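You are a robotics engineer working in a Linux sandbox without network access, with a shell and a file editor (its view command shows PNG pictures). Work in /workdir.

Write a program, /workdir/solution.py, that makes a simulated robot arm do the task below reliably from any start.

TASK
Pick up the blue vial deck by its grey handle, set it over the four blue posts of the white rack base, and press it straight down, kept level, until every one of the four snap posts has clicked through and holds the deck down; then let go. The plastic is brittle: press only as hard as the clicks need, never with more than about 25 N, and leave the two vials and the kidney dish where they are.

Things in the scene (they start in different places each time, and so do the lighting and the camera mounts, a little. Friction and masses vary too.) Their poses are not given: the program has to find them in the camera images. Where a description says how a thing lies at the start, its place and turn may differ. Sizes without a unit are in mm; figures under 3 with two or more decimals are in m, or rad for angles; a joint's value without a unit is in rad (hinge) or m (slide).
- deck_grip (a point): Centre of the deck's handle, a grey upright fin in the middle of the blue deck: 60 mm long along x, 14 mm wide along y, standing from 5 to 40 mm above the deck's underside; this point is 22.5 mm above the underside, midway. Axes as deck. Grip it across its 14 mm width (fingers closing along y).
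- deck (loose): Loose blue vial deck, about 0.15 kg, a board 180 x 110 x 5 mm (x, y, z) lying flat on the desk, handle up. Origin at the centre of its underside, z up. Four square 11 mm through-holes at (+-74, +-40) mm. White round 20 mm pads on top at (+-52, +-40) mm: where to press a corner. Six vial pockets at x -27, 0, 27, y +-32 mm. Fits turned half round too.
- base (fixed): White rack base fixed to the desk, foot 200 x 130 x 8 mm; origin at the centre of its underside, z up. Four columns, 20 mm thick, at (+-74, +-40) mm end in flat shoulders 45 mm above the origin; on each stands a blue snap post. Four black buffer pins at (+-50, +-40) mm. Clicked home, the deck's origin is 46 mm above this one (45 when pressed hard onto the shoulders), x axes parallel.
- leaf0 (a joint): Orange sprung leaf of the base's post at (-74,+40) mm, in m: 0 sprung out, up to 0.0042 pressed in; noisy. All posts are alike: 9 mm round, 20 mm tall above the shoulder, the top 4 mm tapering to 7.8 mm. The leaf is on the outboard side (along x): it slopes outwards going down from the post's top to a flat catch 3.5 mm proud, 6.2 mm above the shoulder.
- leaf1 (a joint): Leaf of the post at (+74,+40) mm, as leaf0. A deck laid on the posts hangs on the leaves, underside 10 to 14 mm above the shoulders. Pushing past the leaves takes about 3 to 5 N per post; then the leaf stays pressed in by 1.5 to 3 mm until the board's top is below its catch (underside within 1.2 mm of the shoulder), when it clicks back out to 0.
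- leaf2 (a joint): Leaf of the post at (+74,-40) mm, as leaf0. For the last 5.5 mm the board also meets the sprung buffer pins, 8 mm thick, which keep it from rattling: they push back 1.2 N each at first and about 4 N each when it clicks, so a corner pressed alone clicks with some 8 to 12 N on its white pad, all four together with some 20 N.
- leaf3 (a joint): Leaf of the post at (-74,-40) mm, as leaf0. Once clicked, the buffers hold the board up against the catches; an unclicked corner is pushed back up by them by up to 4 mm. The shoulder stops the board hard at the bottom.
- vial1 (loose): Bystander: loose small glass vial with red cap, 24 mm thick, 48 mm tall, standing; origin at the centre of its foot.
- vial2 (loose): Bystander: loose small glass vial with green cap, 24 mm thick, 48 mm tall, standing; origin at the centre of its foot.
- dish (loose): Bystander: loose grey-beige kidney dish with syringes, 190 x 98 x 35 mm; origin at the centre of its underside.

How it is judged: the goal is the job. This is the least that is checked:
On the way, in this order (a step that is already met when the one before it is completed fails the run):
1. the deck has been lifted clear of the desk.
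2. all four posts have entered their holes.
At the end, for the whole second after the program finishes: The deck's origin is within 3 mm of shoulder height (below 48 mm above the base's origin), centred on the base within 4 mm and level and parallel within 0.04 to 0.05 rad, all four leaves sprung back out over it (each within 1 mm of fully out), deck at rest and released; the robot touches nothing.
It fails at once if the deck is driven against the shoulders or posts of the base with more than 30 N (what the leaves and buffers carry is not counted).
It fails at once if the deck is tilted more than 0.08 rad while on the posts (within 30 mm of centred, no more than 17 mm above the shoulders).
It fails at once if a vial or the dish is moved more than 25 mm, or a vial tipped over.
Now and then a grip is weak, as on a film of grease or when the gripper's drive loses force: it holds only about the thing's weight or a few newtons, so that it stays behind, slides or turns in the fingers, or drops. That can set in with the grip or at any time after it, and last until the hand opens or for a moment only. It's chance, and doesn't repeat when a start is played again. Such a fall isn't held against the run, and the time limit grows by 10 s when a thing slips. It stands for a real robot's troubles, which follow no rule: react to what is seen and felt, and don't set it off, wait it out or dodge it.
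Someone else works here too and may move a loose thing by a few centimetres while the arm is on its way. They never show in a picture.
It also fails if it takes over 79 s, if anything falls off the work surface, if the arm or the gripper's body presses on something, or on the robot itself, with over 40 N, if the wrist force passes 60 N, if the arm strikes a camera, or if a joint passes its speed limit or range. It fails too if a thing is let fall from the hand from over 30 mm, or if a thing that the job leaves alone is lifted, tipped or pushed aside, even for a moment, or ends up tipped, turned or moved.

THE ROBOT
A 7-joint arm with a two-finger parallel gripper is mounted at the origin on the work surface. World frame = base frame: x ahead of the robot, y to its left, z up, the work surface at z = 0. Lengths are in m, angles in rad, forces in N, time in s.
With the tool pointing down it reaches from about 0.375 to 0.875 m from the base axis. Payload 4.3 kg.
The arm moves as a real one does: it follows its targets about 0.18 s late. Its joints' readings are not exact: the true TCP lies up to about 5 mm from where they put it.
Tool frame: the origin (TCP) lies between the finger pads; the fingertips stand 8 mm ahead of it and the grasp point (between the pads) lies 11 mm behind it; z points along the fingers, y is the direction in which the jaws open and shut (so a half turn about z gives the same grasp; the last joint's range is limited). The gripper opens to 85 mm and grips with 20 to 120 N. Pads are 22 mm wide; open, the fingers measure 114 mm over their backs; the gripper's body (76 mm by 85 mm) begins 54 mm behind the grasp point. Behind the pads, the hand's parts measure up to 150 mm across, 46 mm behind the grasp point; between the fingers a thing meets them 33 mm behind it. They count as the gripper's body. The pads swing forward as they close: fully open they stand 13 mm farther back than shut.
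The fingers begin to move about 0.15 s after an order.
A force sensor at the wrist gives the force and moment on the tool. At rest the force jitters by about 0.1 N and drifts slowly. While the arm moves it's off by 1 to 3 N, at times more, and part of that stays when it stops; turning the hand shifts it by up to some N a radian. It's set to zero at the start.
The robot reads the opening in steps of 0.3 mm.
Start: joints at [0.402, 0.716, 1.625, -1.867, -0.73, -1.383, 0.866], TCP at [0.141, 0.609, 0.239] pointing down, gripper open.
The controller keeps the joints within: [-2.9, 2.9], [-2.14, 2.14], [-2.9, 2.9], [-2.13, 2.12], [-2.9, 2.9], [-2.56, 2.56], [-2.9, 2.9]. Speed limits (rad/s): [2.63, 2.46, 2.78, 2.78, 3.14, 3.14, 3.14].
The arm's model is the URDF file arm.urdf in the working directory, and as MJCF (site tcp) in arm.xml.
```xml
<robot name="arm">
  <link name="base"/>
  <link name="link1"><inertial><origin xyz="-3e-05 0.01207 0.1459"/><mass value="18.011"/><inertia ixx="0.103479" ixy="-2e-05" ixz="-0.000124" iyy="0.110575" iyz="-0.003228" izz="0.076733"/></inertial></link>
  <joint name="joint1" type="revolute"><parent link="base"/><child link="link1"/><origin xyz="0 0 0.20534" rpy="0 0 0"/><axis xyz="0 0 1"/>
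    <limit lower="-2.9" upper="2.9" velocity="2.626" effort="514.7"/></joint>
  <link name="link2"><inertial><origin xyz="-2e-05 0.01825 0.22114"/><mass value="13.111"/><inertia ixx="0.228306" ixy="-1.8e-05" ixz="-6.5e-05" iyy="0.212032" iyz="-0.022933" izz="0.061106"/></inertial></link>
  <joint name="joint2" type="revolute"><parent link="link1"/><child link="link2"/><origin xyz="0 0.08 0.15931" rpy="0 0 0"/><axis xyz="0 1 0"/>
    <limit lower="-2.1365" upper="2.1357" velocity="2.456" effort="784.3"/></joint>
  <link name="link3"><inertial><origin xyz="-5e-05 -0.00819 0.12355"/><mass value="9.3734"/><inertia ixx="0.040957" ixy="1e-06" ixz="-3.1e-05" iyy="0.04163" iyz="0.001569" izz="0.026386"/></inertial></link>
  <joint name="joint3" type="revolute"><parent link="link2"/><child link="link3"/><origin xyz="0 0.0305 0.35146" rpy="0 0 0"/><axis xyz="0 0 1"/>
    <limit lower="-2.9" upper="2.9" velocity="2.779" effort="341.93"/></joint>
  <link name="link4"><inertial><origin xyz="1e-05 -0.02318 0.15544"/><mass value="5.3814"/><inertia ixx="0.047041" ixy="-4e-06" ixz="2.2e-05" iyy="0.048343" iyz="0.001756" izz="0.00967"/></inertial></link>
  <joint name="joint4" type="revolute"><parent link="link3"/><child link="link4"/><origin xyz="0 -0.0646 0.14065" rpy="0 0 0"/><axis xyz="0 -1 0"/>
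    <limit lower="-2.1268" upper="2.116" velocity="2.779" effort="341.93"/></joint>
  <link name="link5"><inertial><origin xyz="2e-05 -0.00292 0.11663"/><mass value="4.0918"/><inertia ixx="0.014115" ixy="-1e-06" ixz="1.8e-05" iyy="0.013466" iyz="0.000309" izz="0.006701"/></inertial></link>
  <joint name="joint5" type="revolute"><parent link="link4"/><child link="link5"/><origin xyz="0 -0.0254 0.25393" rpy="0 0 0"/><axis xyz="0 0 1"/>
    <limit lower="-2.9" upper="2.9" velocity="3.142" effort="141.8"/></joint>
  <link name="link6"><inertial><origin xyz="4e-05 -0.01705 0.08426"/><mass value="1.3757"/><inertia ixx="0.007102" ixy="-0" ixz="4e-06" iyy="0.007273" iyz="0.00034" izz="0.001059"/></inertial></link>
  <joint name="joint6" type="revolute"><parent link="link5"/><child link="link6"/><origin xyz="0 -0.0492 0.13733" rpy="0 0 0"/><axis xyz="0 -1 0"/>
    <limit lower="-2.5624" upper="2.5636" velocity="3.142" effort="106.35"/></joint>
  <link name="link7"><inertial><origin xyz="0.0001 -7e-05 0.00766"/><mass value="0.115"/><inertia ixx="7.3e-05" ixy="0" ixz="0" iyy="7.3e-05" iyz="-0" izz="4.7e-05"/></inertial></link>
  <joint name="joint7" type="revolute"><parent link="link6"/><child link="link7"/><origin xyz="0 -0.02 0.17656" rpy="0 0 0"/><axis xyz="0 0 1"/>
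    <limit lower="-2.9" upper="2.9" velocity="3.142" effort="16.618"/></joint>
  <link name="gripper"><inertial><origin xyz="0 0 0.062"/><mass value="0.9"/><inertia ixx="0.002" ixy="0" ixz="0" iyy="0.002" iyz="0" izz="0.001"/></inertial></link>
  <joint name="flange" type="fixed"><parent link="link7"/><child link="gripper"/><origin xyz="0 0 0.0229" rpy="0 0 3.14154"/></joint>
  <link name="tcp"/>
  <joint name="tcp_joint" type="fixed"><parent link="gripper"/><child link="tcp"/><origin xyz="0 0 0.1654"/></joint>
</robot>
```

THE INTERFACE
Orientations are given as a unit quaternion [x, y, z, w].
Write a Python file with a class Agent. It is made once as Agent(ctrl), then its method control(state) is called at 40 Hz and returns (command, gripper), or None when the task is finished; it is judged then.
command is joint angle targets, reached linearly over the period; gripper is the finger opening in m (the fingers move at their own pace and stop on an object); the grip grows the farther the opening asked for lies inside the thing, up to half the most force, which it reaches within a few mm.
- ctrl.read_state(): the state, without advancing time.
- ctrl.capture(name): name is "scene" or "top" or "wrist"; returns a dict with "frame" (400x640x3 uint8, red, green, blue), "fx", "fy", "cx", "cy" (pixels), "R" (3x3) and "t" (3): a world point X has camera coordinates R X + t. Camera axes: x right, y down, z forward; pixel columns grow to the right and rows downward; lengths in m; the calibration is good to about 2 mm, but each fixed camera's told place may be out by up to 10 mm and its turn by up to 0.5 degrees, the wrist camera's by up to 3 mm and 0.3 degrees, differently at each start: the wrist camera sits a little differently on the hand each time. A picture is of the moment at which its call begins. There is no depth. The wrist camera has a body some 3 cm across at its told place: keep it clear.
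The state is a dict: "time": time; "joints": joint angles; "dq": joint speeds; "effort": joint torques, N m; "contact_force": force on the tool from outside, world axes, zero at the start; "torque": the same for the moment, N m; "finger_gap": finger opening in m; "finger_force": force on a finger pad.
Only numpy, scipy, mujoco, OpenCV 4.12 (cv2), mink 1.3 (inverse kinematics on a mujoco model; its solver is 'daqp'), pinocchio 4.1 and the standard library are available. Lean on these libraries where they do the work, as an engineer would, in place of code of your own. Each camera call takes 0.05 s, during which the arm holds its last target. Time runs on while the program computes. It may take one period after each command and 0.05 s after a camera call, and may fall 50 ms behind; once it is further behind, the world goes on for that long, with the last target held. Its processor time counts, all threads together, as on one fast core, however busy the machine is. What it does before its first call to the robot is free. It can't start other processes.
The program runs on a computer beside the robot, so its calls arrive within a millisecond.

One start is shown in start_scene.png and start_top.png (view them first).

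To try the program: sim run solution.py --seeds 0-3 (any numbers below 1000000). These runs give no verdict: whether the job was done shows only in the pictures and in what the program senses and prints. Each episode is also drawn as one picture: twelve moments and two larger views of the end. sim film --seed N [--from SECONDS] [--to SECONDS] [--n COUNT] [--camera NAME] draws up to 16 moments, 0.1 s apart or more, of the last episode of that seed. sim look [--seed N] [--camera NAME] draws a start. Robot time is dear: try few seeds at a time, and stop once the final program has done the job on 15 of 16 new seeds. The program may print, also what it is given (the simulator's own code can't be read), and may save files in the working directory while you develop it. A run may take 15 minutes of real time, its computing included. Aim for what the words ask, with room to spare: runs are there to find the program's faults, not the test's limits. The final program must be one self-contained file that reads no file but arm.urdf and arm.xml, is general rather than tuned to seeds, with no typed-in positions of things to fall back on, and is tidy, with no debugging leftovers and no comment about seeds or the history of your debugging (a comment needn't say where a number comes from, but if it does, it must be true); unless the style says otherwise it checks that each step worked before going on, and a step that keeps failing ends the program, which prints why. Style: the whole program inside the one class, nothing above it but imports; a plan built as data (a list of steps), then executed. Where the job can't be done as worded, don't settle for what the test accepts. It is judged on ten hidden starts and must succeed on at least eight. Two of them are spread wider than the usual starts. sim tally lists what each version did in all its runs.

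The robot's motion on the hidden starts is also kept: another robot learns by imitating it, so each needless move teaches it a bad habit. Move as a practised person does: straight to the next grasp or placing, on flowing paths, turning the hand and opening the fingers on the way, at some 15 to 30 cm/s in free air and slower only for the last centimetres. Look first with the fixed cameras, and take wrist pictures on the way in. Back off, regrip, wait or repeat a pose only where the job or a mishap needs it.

View /workdir/start_scene.png

View /workdir/start_top.png

```bash
cd /workdir; ls -la; cat arm.xml; sim --help; sim run --help; nproc
```

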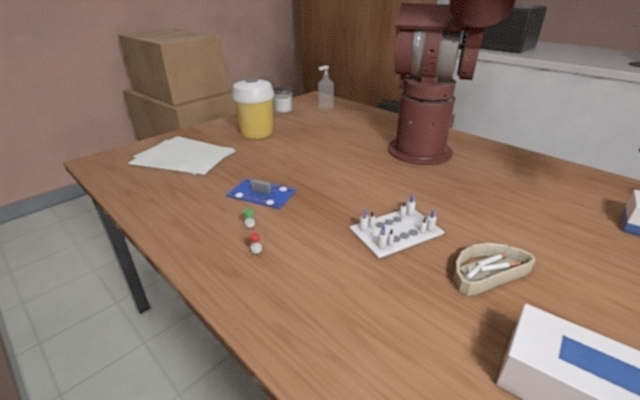

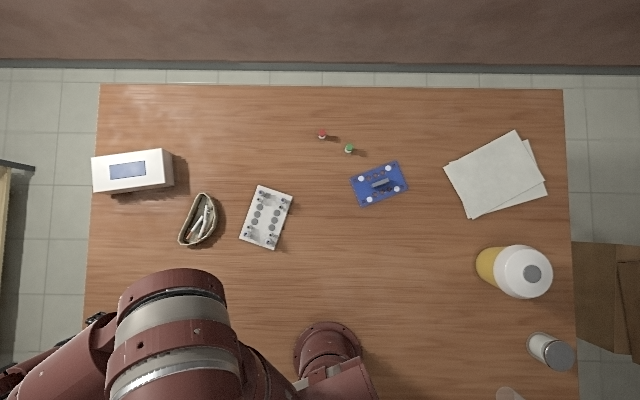

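```text
total 660
drwxr-xr-x  3 agent agent   4096 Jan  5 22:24 .
drwxr-xr-x 23 root  root    4096 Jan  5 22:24 ..
-rw-r--r--  1 agent agent   3497 Jan  1  1970 arm.urdf
-rw-r--r--  1 agent agent   2430 Jan  1  1970 arm.xml
drwxr-xr-x  2 agent agent   4096 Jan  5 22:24 pics
-rw-r--r--  1 agent agent 325868 Jan  1  1970 start_scene.png
-rw-r--r--  1 agent agent 323771 Jan  1  1970 start_top.png
<mujoco model="arm">
  <compiler angle="radian" eulerseq="XYZ"/>
  <worldbody>
    <body name="link1" pos="0 0 0.20534" euler="0 0 0">
      <joint name="joint1" axis="0 0 1" range="-2.9 2.9" armature="33.3"/>
      <inertial pos="-3e-05 0.01207 0.1459" mass="18.011" fullinertia="0.103479 0.110575 0.076733 -2e-05 -0.000124 -0.003228"/>
      <body name="link2" pos="0 0.08 0.15931" euler="0 0 0">
        <joint name="joint2" axis="0 1 0" range="-2.1365 2.1357" armature="64.1"/>
        <inertial pos="-2e-05 0.01825 0.22114" mass="13.111" fullinertia="0.228306 0.212032 0.061106 -1.8e-05 -6.5e-05 -0.022933"/>
        <body name="link3" pos="0 0.0305 0.35146" euler="0 0 0">
          <joint name="joint3" axis="0 0 1" range="-2.9 2.9" armature="18.8"/>
          <inertial pos="-5e-05 -0.00819 0.12355" mass="9.3734" fullinertia="0.040957 0.04163 0.026386 1e-06 -3.1e-05 0.001569"/>
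          <body name="link4" pos="0 -0.0646 0.14065" euler="0 0 0">
            <joint name="joint4" axis="0 -1 0" range="-2.1268 2.116" armature="18.7"/>
            <inertial pos="1e-05 -0.02318 0.15544" mass="5.3814" fullinertia="0.047041 0.048343 0.00967 -4e-06 2.2e-05 0.001756"/>
            <body name="link5" pos="0 -0.0254 0.25393" euler="0 0 0">
              <joint name="joint5" axis="0 0 1" range="-2.9 2.9" armature="3.79"/>
              <inertial pos="2e-05 -0.00292 0.11663" mass="4.0918" fullinertia="0.014115 0.013466 0.006701 -1e-06 1.8e-05 0.000309"/>
              <body name="link6" pos="0 -0.0492 0.13733" euler="0 0 0">
                <joint name="joint6" axis="0 -1 0" range="-2.5624 2.5636" armature="2.15"/>
                <inertial pos="4e-05 -0.01705 0.08426" mass="1.3757" fullinertia="0.007102 0.007273 0.001059 -0 4e-06 0.00034"/>
                <body name="link7" pos="0 -0.02 0.17656" euler="0 0 0">
                  <joint name="joint7" axis="0 0 1" range="-2.9 2.9" armature="0.109"/>
                  <inertial pos="0.0001 -7e-05 0.00766" mass="0.115" fullinertia="7.3e-05 7.3e-05 4.7e-05 0 0 -0"/>
                  <body name="gripper" pos="0 0 0.0229" euler="0 0 3.14154">
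                    <inertial pos="0 0 0.062" mass="0.9" diaginertia="0.002 0.002 0.001"/>
                    <site name="tcp" pos="0 0 0.1654"/>
                  </body>
                </body>
              </body>
            </body>
          </body>
        </body>
      </body>
    </body>
  </worldbody>
</mujoco>usage: sim [-h] {run,look,film,tally} ...

positional arguments:
  {run,look,film,tally}

options:
  -h, --help            show this help message and exit
usage: sim run [-h] [--seeds SEEDS] [--film] program

positional arguments:
  program

options:
  -h, --help     show this help message and exit
  --seeds SEEDS
  --film
4
```

```bash
cd /workdir; sim look --help; sim film --help; sim tally; for s in 1 2 3 4 5 6; do sim look --seed $s; done; sim look --seed 1 --camera wrist; ls pics
```

```text
usage: sim look [-h] [--seed SEED] [--camera CAMERA]

options:
  -h, --help       show this help message and exit
  --seed SEED
  --camera CAMERA
usage: sim film [-h] [--seed SEED] [--from START] [--to STOP] [--n N]
                [--camera CAMERA]

options:
  -h, --help       show this help message and exit
  --seed SEED
  --from START
  --to STOP
  --n N
  --camera CAMERA
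no runs yet
picture: /workdir/pics/look_1.png
picture: /workdir/pics/look_2.png
picture: /workdir/pics/look_3.png
picture: /workdir/pics/look_4.png
picture: /workdir/pics/look_5.png
picture: /workdir/pics/look_6.png
picture: /workdir/pics/look_7.png
look_1.png
look_2.png
look_3.png
look_4.png
look_5.png
look_6.png
look_7.png
```

```bash
cd /workdir; for s in 1 2 3 4 5 6 7 8 9; do sim look --seed $s --camera top; done; python3 -c "
import cv2,numpy as np
L=[cv2.imread(f'pics/look_{i}.png') for i in range(1,17)]
print([l.shape for l in L])
cv2.imwrite('a.png',np.vstack([np.hstack(L[0:3]),np.hstack(L[3:6])]))
cv2.imwrite('b.png',np.vstack([np.hstack(L[7:10]),np.hstack(L[10:13]),np.hstack(L[13:16])]))
"
```

View /workdir/a.png

View /workdir/b.png

View /workdir/pics/look_7.png

```text
picture: /workdir/pics/look_8.png
picture: /workdir/pics/look_9.png
picture: /workdir/pics/look_10.png
picture: /workdir/pics/look_11.png
picture: /workdir/pics/look_12.png
picture: /workdir/pics/look_13.png
picture: /workdir/pics/look_14.png
picture: /workdir/pics/look_15.png
picture: /workdir/pics/look_16.png
[(400, 640, 3), (400, 640, 3), (400, 640, 3), (400, 640, 3), (400, 640, 3), (400, 640, 3), (400, 640, 3), (400, 640, 3), (400, 640, 3), (400, 640, 3), (400, 640, 3), (400, 640, 3), (400, 640, 3), (400, 640, 3), (400, 640, 3), (400, 640, 3)]
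```

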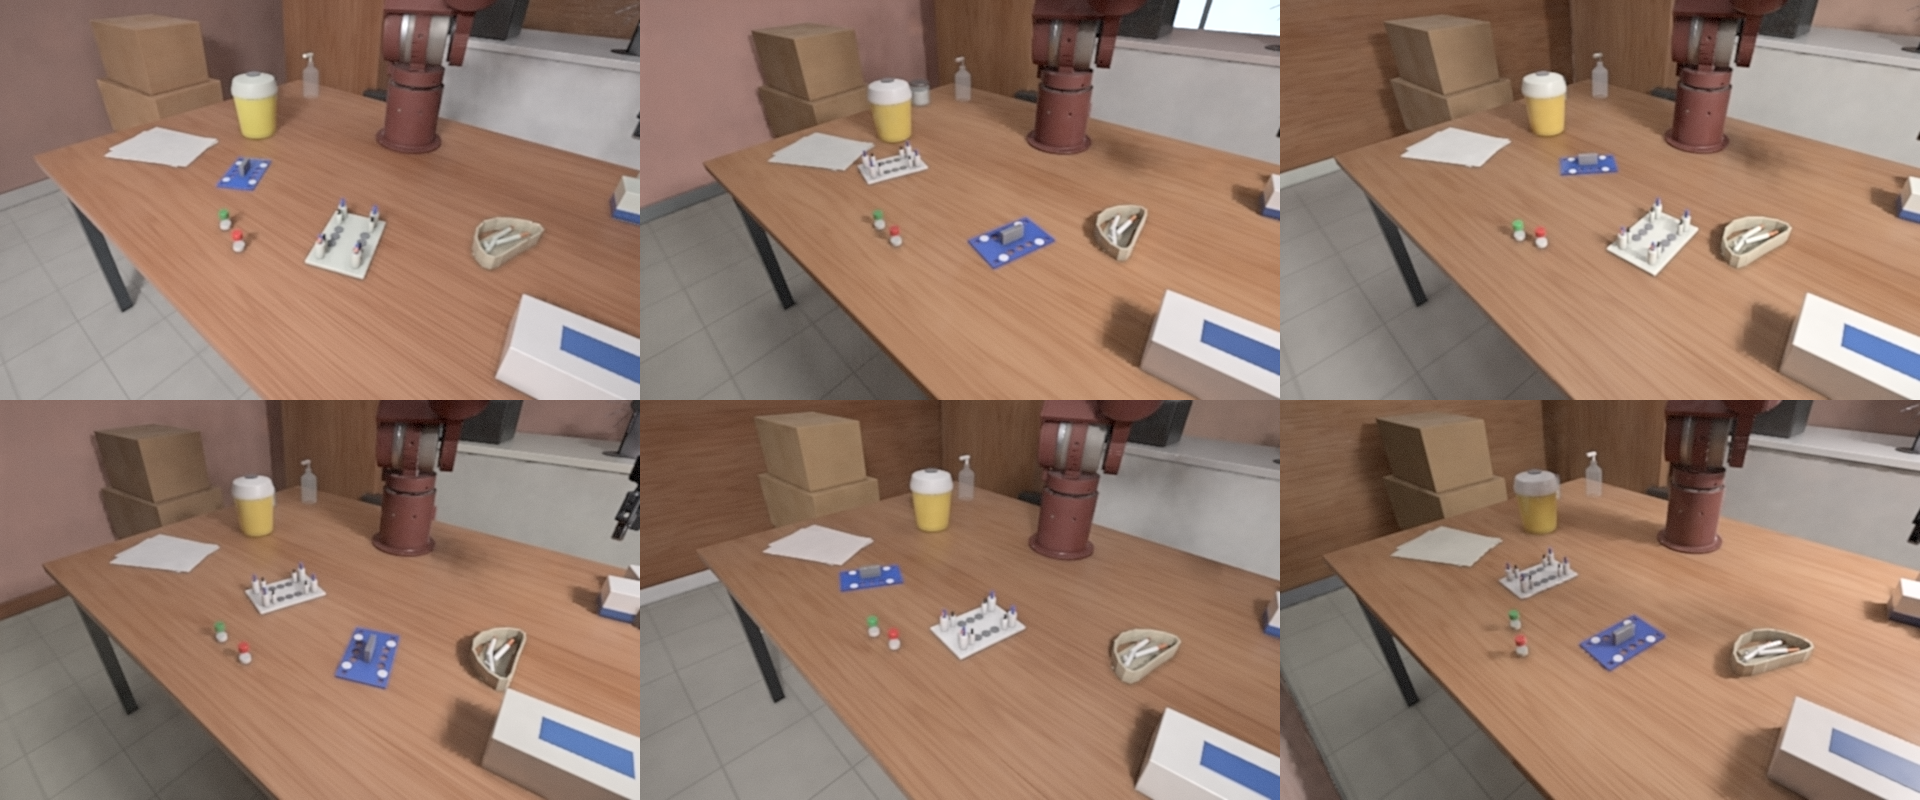

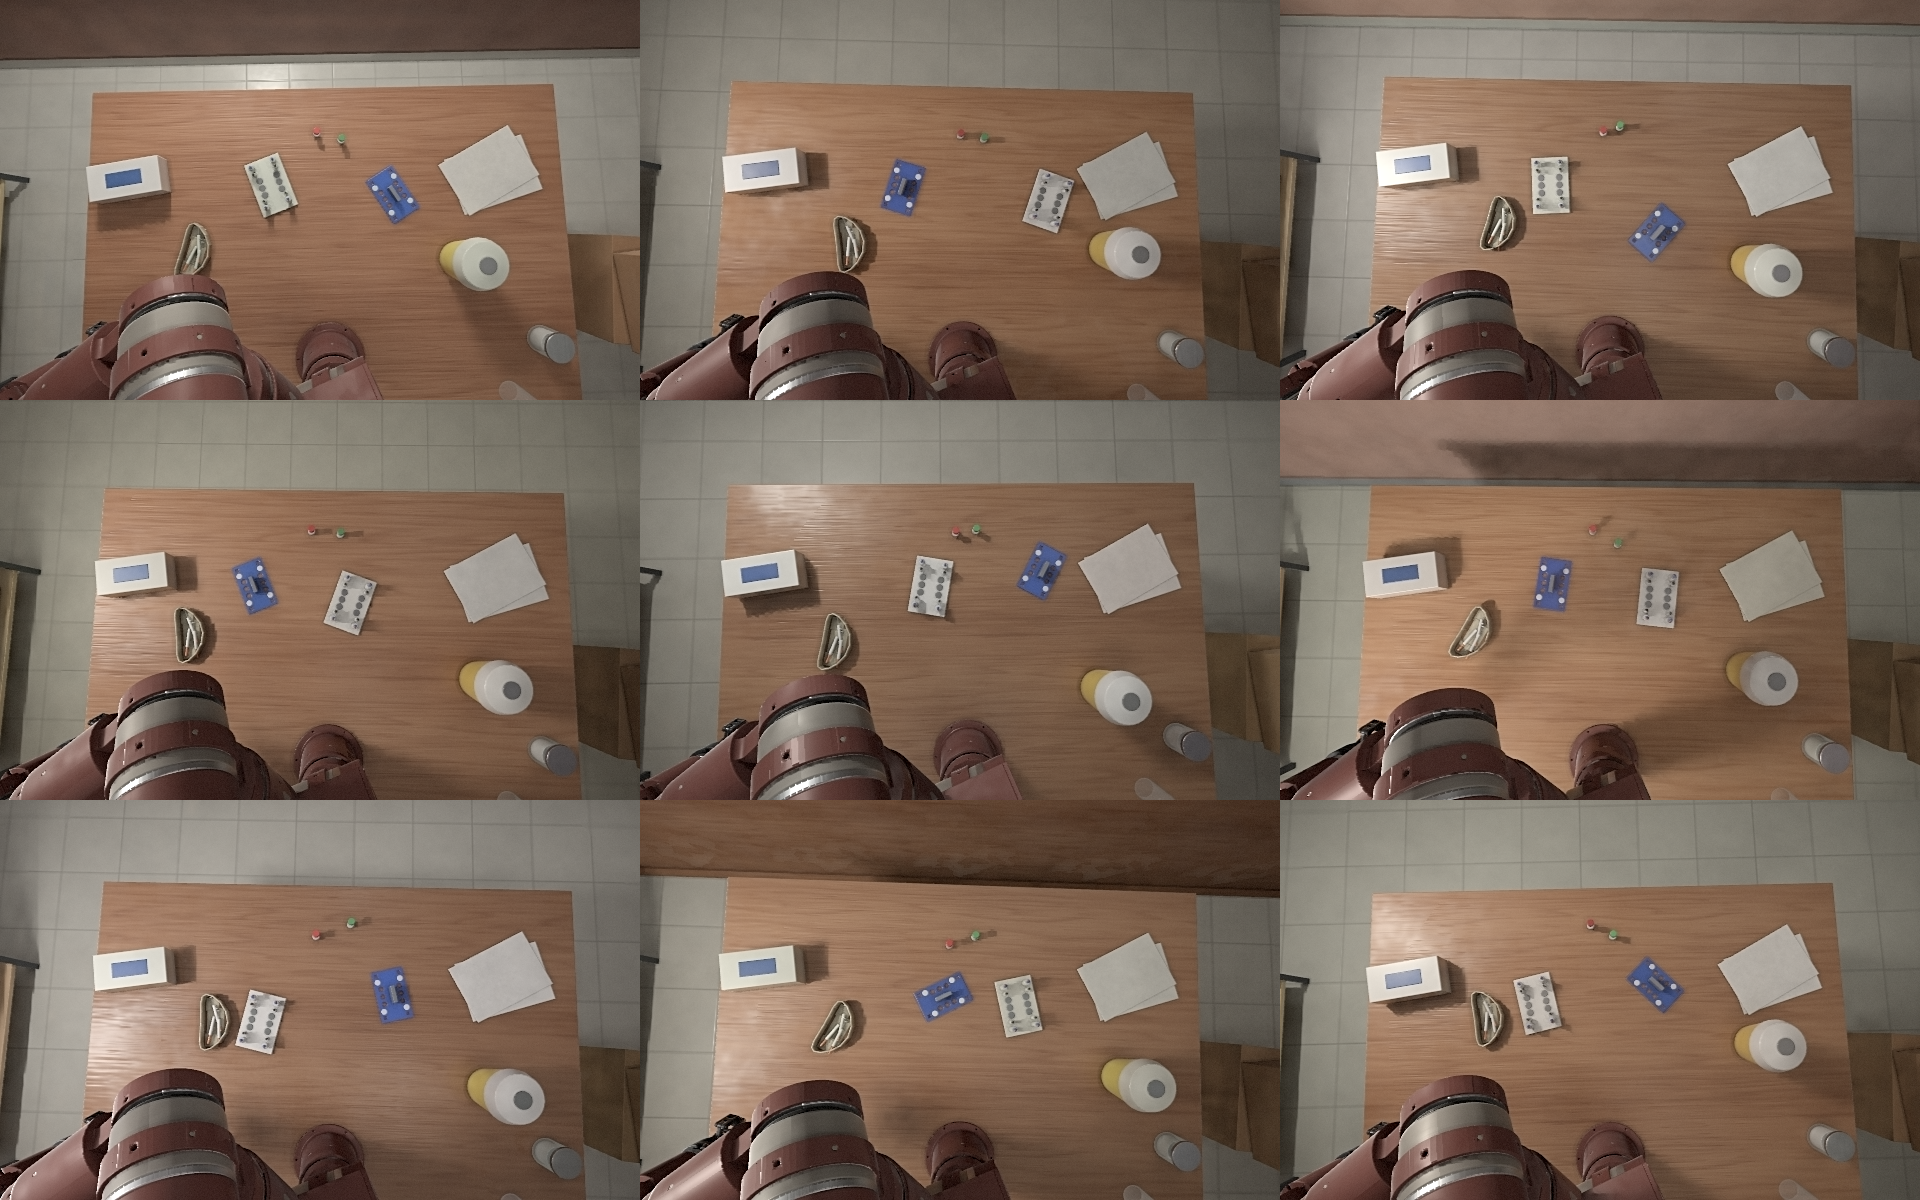

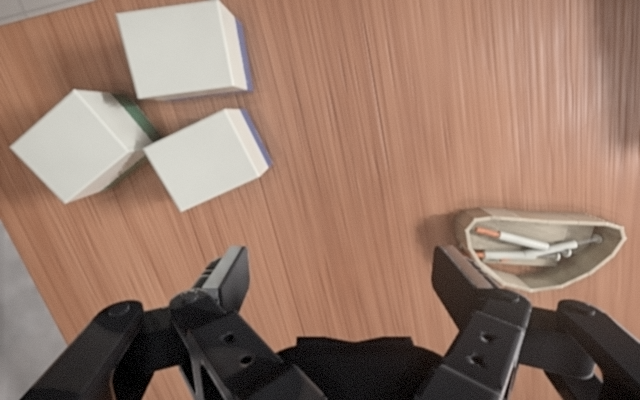

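```bash
cd /workdir; mkdir -p dev; cat > dev/probe0.py <<'E'
import numpy as np, pickle, time, os
class Agent:
    def __init__(s,c): s.c=c
    def control(s,st):
        d={n:s.c.capture(n) for n in('scene','top','wrist')}; d['st']=st
        n=len([f for f in os.listdir('.') if f.startswith('start') and f.endswith('pkl')])
        pickle.dump(d,open(f'start{n}.pkl','wb'))
        np.set_printoptions(precision=4,suppress=True)
        print(st)
        for k in('scene','top','wrist'):
            c=d[k];R=np.array(c['R']);print(k,[c[x] for x in('fx','fy','cx','cy')],R,-R.T@c['t'],list(c))
        return None
E
sim run dev/probe0.py --seeds 1-2; ls
```

```text
seed 1: ran (1.45 s)
  peaks (forces smoothed over 0.04 s; joint_speed as a share of its limit): {'wrist_N': 0.02, 'joint_speed': 0.0}
  printed:
    {'time': 0.0, 'joints': array([ 0.4016,  0.7162,  1.6243, -1.8671, -0.7299, -1.3833,  0.8659]), 'dq': array([-0.0012, -0.0001,  0.0015,  0.0012,  0.0009,  0.0009,  0.0007]), 'effort': array([ -0.0066, -87.5017,  26.4571,  29.3429,  -1.6788,   0.0138,
             0.006 ]), 'contact_force': array([0., 0., 0.]), 'torque': array([ 0.0028, -0.0065,  0.0019]), 'finger_force': 0.0, 'finger_gap': 0.085475}
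    scene [361.0503189724468, 361.0503189724468, 322.004221815433, 197.6120447903637] [[-0.6686  0.7436  0.0077]
     [ 0.4079  0.3754 -0.8323]
     [-0.6217 -0.5534 -0.5543]] [1.1177 0.5756 0.5404] ['frame', 'fx', 'fy', 'cx', 'cy', 'R', 't']
    top [339.9613116489527, 339.9613116489527, 312.6819409386413, 194.48617146116283] [[-0.02   -0.9998 -0.0053]
     [-0.9953  0.0204 -0.0942]
     [ 0.0943  0.0034 -0.9955]] [0.4383 0.0571 1.203 ] ['frame', 'fx', 'fy', 'cx', 'cy', 'R', 't']
    wrist [305.6766548428078, 305.6766548428078, 322.449098961289, 194.75797376075622] [[ 0.9742 -0.2255 -0.0003]
     [-0.2172 -0.9383  0.269 ]
     [-0.0609 -0.262  -0.9631]] [0.1481 0.6757 0.3737] ['frame', 'fx', 'fy', 'cx', 'cy', 'R', 't']
seed 2: ran (1.45 s)
  peaks (forces smoothed over 0.04 s; joint_speed as a share of its limit): {'wrist_N': 0.02, 'joint_speed': 0.0}
  printed:
    {'time': 0.0, 'joints': array([ 0.4016,  0.7162,  1.6243, -1.8671, -0.7299, -1.3833,  0.8659]), 'dq': array([ 0.0009,  0.0005,  0.0009, -0.001 ,  0.0007,  0.0002,  0.0003]), 'effort': array([ -0.0076, -87.5078,  26.4472,  29.3349,  -1.6829,   0.0117,
            -0.0011]), 'contact_force': array([0., 0., 0.]), 'torque': array([ 0.0007,  0.0037, -0.002 ]), 'finger_force': 0.0, 'finger_gap': 0.085475}
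    scene [361.0503189724468, 361.0503189724468, 322.004221815433, 197.6120447903637] [[-0.6874  0.7261 -0.0188]
     [ 0.4138  0.3702 -0.8317]
     [-0.5969 -0.5795 -0.5549]] [1.1312 0.6052 0.5644] ['frame', 'fx', 'fy', 'cx', 'cy', 'R', 't']
    top [339.9613116489527, 339.9613116489527, 312.6819409386413, 194.48617146116283] [[ 0.0139 -0.9996  0.025 ]
     [-0.9957 -0.0161 -0.0911]
     [ 0.0915 -0.0236 -0.9955]] [0.4532 0.0722 1.2128] ['frame', 'fx', 'fy', 'cx', 'cy', 'R', 't']
    wrist [305.6766548428078, 305.6766548428078, 322.449098961289, 194.75797376075622] [[ 0.9742 -0.2255 -0.0003]
     [-0.2172 -0.9383  0.269 ]
     [-0.0609 -0.262  -0.9631]] [0.1481 0.6757 0.3737] ['frame', 'fx', 'fy', 'cx', 'cy', 'R', 't']
2 run
a.png
arm.urdf
arm.xml
b.png
dev
pics
start0.pkl
start1.pkl
start_scene.png
start_top.png
```

```bash
cd /workdir; mv start?.pkl dev/; cat > dev/r.py <<'E'
import pickle,cv2,numpy as np,mujoco
def rect(c,z,res=0.003,x=(0.25,0.95),y=(-0.6,0.6)):
    K=np.array([[c['fx'],0,c['cx']],[0,c['fy'],c['cy']],[0,0,1]]);R=np.array(c['R']);t=np.array(c['t'])
    H=K@np.c_[R[:,0]*res,R[:,1]*res,R@[x[0],y[0],z]+t]
    return cv2.warpPerspective(c['frame'],H,(int((x[1]-x[0])/res),int((y[1]-y[0])/res)),flags=cv2.WARP_INVERSE_MAP|cv2.INTER_CUBIC)
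o=[]
for i in (0,1):
    d=pickle.load(open(f'dev/start{i}.pkl','rb'))
    o+=[rect(d[n],0.008,0.001,(0.35,0.8),(-0.45,0.4)) for n in('top','scene')]
cv2.imwrite('a.png',np.hstack(o)[...,::-1])
m=mujoco.MjModel.from_xml_path('arm.xml');D=mujoco.MjData(m);D.qpos[:]=d['st']['joints'];mujoco.mj_forward(m,D)
Rt=D.site_xmat[0].reshape(3,3);p=D.site_xpos[0];c=d['wrist'];R=np.array(c['R'])
np.set_printoptions(precision=4,suppress=True)
print(Rt,p,Rt.T@(-R.T@c['t']-p),Rt.T@R.T,type(c['R']))
E
python3 dev/r.py
```

View /workdir/a.png

```text
[[ 0.2258  0.9742 -0.0005]
 [ 0.9742 -0.2258 -0.0006]
 [-0.0007 -0.0003 -1.    ]] [0.1411 0.6087 0.2389] [ 0.0668 -0.0084 -0.1348] [[ 0.0003 -0.9633 -0.2683]
 [ 1.      0.0002  0.0001]
 [-0.     -0.2683  0.9633]] <class 'numpy.ndarray'>
```

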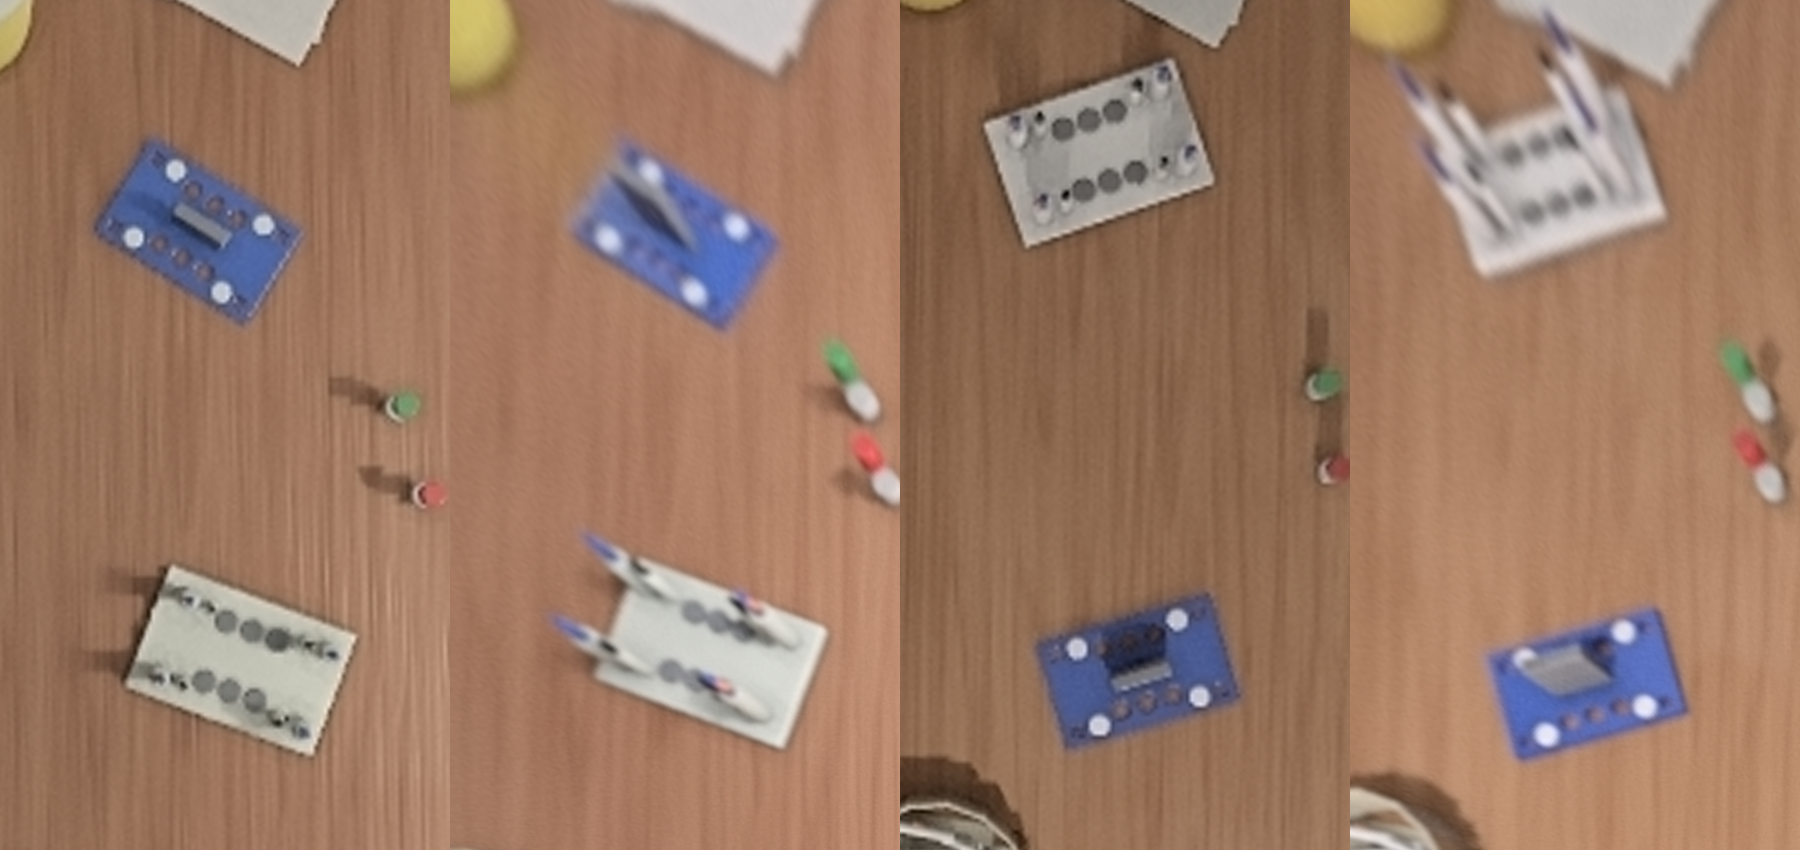

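```bash
cd /workdir; for s in $(seq 10 36); do sim look --seed $s --camera top >/dev/null; done; cat > dev/coarse.py <<'E'
import pickle,cv2,numpy as np,time
cv2.setNumThreads(1)
def coarse(c,name):
    res=0.005;x0,y0=0.15,-0.7
    K=np.array([[c['fx'],0,c['cx']],[0,c['fy'],c['cy']],[0,0,1]]);R=c['R'];t=c['t']
    H=K@np.c_[R[:,0]*res,R[:,1]*res,R@[x0,y0,0.007]+t]
    im=cv2.warpPerspective(c['frame'],H,(170,280),flags=cv2.WARP_INVERSE_MAP|cv2.INTER_LINEAR).astype(np.float32)
    ch=im.min(2) if name=='base' else np.clip((im[...,2]-im[...,0])/(im.sum(2)+30),0,0.2)*500
    g=np.arange(-27,28)*res;X,Y=np.meshgrid(g,g);best=[]
    S=[]
    A=np.arange(0,np.pi,np.pi/30)
    for a in A:
        u=abs(X*np.cos(a)+Y*np.sin(a));v=abs(-X*np.sin(a)+Y*np.cos(a))
        hx,hy=(0.1,0.065) if name=='base' else (0.09,0.055)
        d=np.maximum(u-hx,v-hy);T=np.clip(0.5-d/res,0,1)
        for x,y,r in ([(0,.032,.012),(.027,.032,.012),(.05,.04,.006),(.074,.04,.006)] if name=='base' else [(0,.032,.008),(.027,.032,.008),(.052,.04,.01),(0,0,.01),(.02,0,.01)]):
            T*=np.clip(0.5+(np.hypot(u-x,v-y)-r)/res,0,1)
        M=(d<0.015).astype(np.float32);n=M.sum();T=((T-T[M>0].mean())*M).astype(np.float32);T/=np.linalg.norm(T)
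        f=lambda i,k:cv2.matchTemplate(i,k,cv2.TM_CCORR)
        S.append(f(ch,T)/np.sqrt(np.maximum(f(ch*ch,M)-f(ch,M)**2/n,0)+n*25))
    S=np.array(S);k,j,i=np.unravel_index(S.argmax(),S.shape)
    s=S.max();S[:,max(j-20,0):j+20,max(i-20,0):i+20]=0
    return np.array([x0+(i+27)*res,y0+(j+27)*res,A[k],s,S.max()])
if __name__=='__main__':
    np.set_printoptions(precision=3,suppress=True)
    for i in (0,1):
        d=pickle.load(open(f'dev/start{i}.pkl','rb'))
        for n in('top','scene'):
            t=time.time();print(n,coarse(d[n],'deck'),coarse(d[n],'base'),time.time()-t)
    for i in range(8,44):
        c=dict(d['top'],frame=cv2.imread(f'pics/look_{i}.png')[...,::-1].copy());print(i-7,coarse(c,'deck'),coarse(c,'base'))
E
python3 dev/coarse.py
```

```text
top [ 0.55  -0.22   0.524  0.798  0.234] [0.59  0.21  0.314 0.82  0.553] 0.08344888687133789
scene [ 0.575 -0.215  0.524  0.638  0.199] [0.61  0.2   0.314 0.772 0.564] 0.08292102813720703
top [0.59  0.22  2.827 0.814 0.259] [ 0.55  -0.3    2.827  0.814  0.543] 0.08341407775878906
scene [0.585 0.235 2.827 0.767 0.276] [ 0.55  -0.27   2.827  0.685  0.571] 0.08334589004516602
1 [ 0.57  -0.24   0.628  0.803  0.239] [0.6   0.195 0.419 0.837 0.54 ]
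2 [0.59  0.22  2.827 0.814 0.259] [ 0.55  -0.3    2.827  0.814  0.543]
3 [ 0.435 -0.185  2.409  0.84   0.247] [0.595 0.195 0.105 0.79  0.527]
4 [0.595 0.25  0.419 0.774 0.25 ] [ 0.54  -0.09   2.827  0.837  0.536]
5 [ 0.655 -0.275  2.618  0.823  0.24 ] [0.595 0.125 3.037 0.821 0.539]
6 [0.6   0.19  3.037 0.804 0.267] [ 0.56  -0.19   3.037  0.802  0.533]
7 [ 0.57  -0.24   0.209  0.883  0.251] [0.465 0.225 2.932 0.812 0.517]
8 [0.56  0.075 1.99  0.81  0.245] [ 0.53  -0.19   0.209  0.798  0.511]
9 [ 0.605 -0.18   0.838  0.818  0.251] [0.53  0.24  0.209 0.775 0.543]
10 [0.525 0.245 1.047 0.798 0.256] [ 0.565 -0.275  2.827  0.827  0.543]
11 [0.51  0.13  0.209 0.84  0.259] [ 0.62  -0.215  2.827  0.8    0.526]
12 [ 0.575 -0.075  1.047  0.843  0.232] [0.565 0.21  2.932 0.79  0.536]
13 [ 0.62  -0.105  0.     0.815  0.274] [0.535 0.09  2.932 0.846 0.539]
14 [ 0.675 -0.07   1.99   0.896  0.237] [0.515 0.26  0.314 0.788 0.523]
15 [0.515 0.095 0.942 0.845 0.235] [ 0.53  -0.25   2.827  0.783  0.533]
16 [ 0.615 -0.16   2.304  0.886  0.22 ] [0.47  0.23  3.037 0.786 0.538]
17 [0.66  0.16  1.571 0.836 0.268] [ 0.55  -0.195  3.037  0.807  0.541]
18 [ 0.545 -0.09   2.723  0.879  0.228] [0.555 0.135 2.827 0.836 0.514]
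19 [ 0.455 -0.225  1.885  0.809  0.264] [0.535 0.24  2.827 0.833 0.536]
20 [ 0.525 -0.23   1.047  0.818  0.246] [0.605 0.205 0.    0.816 0.536]
21 [0.555 0.225 2.827 0.756 0.283] [ 0.585 -0.16   2.827  0.807  0.537]
22 [ 0.535 -0.325  1.466  0.848  0.27 ] [0.595 0.075 0.105 0.817 0.551]
23 [0.7   0.225 1.99  0.809 0.236] [ 0.59  -0.235  2.827  0.79   0.528]
24 [ 0.56  -0.26   1.99   0.828  0.242] [0.52  0.21  0.    0.812 0.525]
25 [0.575 0.19  1.99  0.775 0.272] [ 0.57  -0.32   3.037  0.756  0.55 ]
26 [0.57  0.06  0.314 0.798 0.256] [ 0.605 -0.115  0.209  0.778  0.53 ]
27 [ 0.56  -0.115  0.209  0.836  0.269] [0.615 0.125 3.037 0.807 0.53 ]
28 [0.595 0.25  1.047 0.817 0.238] [ 0.545 -0.26   2.723  0.753  0.526]
29 [0.485 0.13  1.466 0.83  0.262] [ 0.595 -0.29   2.932  0.728  0.531]
30 [0.54  0.195 1.571 0.808 0.271] [ 0.49  -0.25   0.105  0.767  0.53 ]
31 [ 0.555 -0.255  0.419  0.813  0.244] [0.555 0.185 0.    0.819 0.538]
32 [ 0.52  -0.155  0.524  0.844  0.251] [0.535 0.24  3.037 0.809 0.535]
33 [ 0.655 -0.12   1.885  0.865  0.259] [0.54  0.16  2.932 0.852 0.519]
34 [0.535 0.21  0.209 0.79  0.278] [ 0.485 -0.195  0.105  0.809  0.549]
35 [ 0.545 -0.2    0.314  0.803  0.268] [0.51  0.13  0.419 0.792 0.522]
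36 [0.655 0.14  0.942 0.843 0.242] [ 0.46  -0.255  3.037  0.816  0.523]
```

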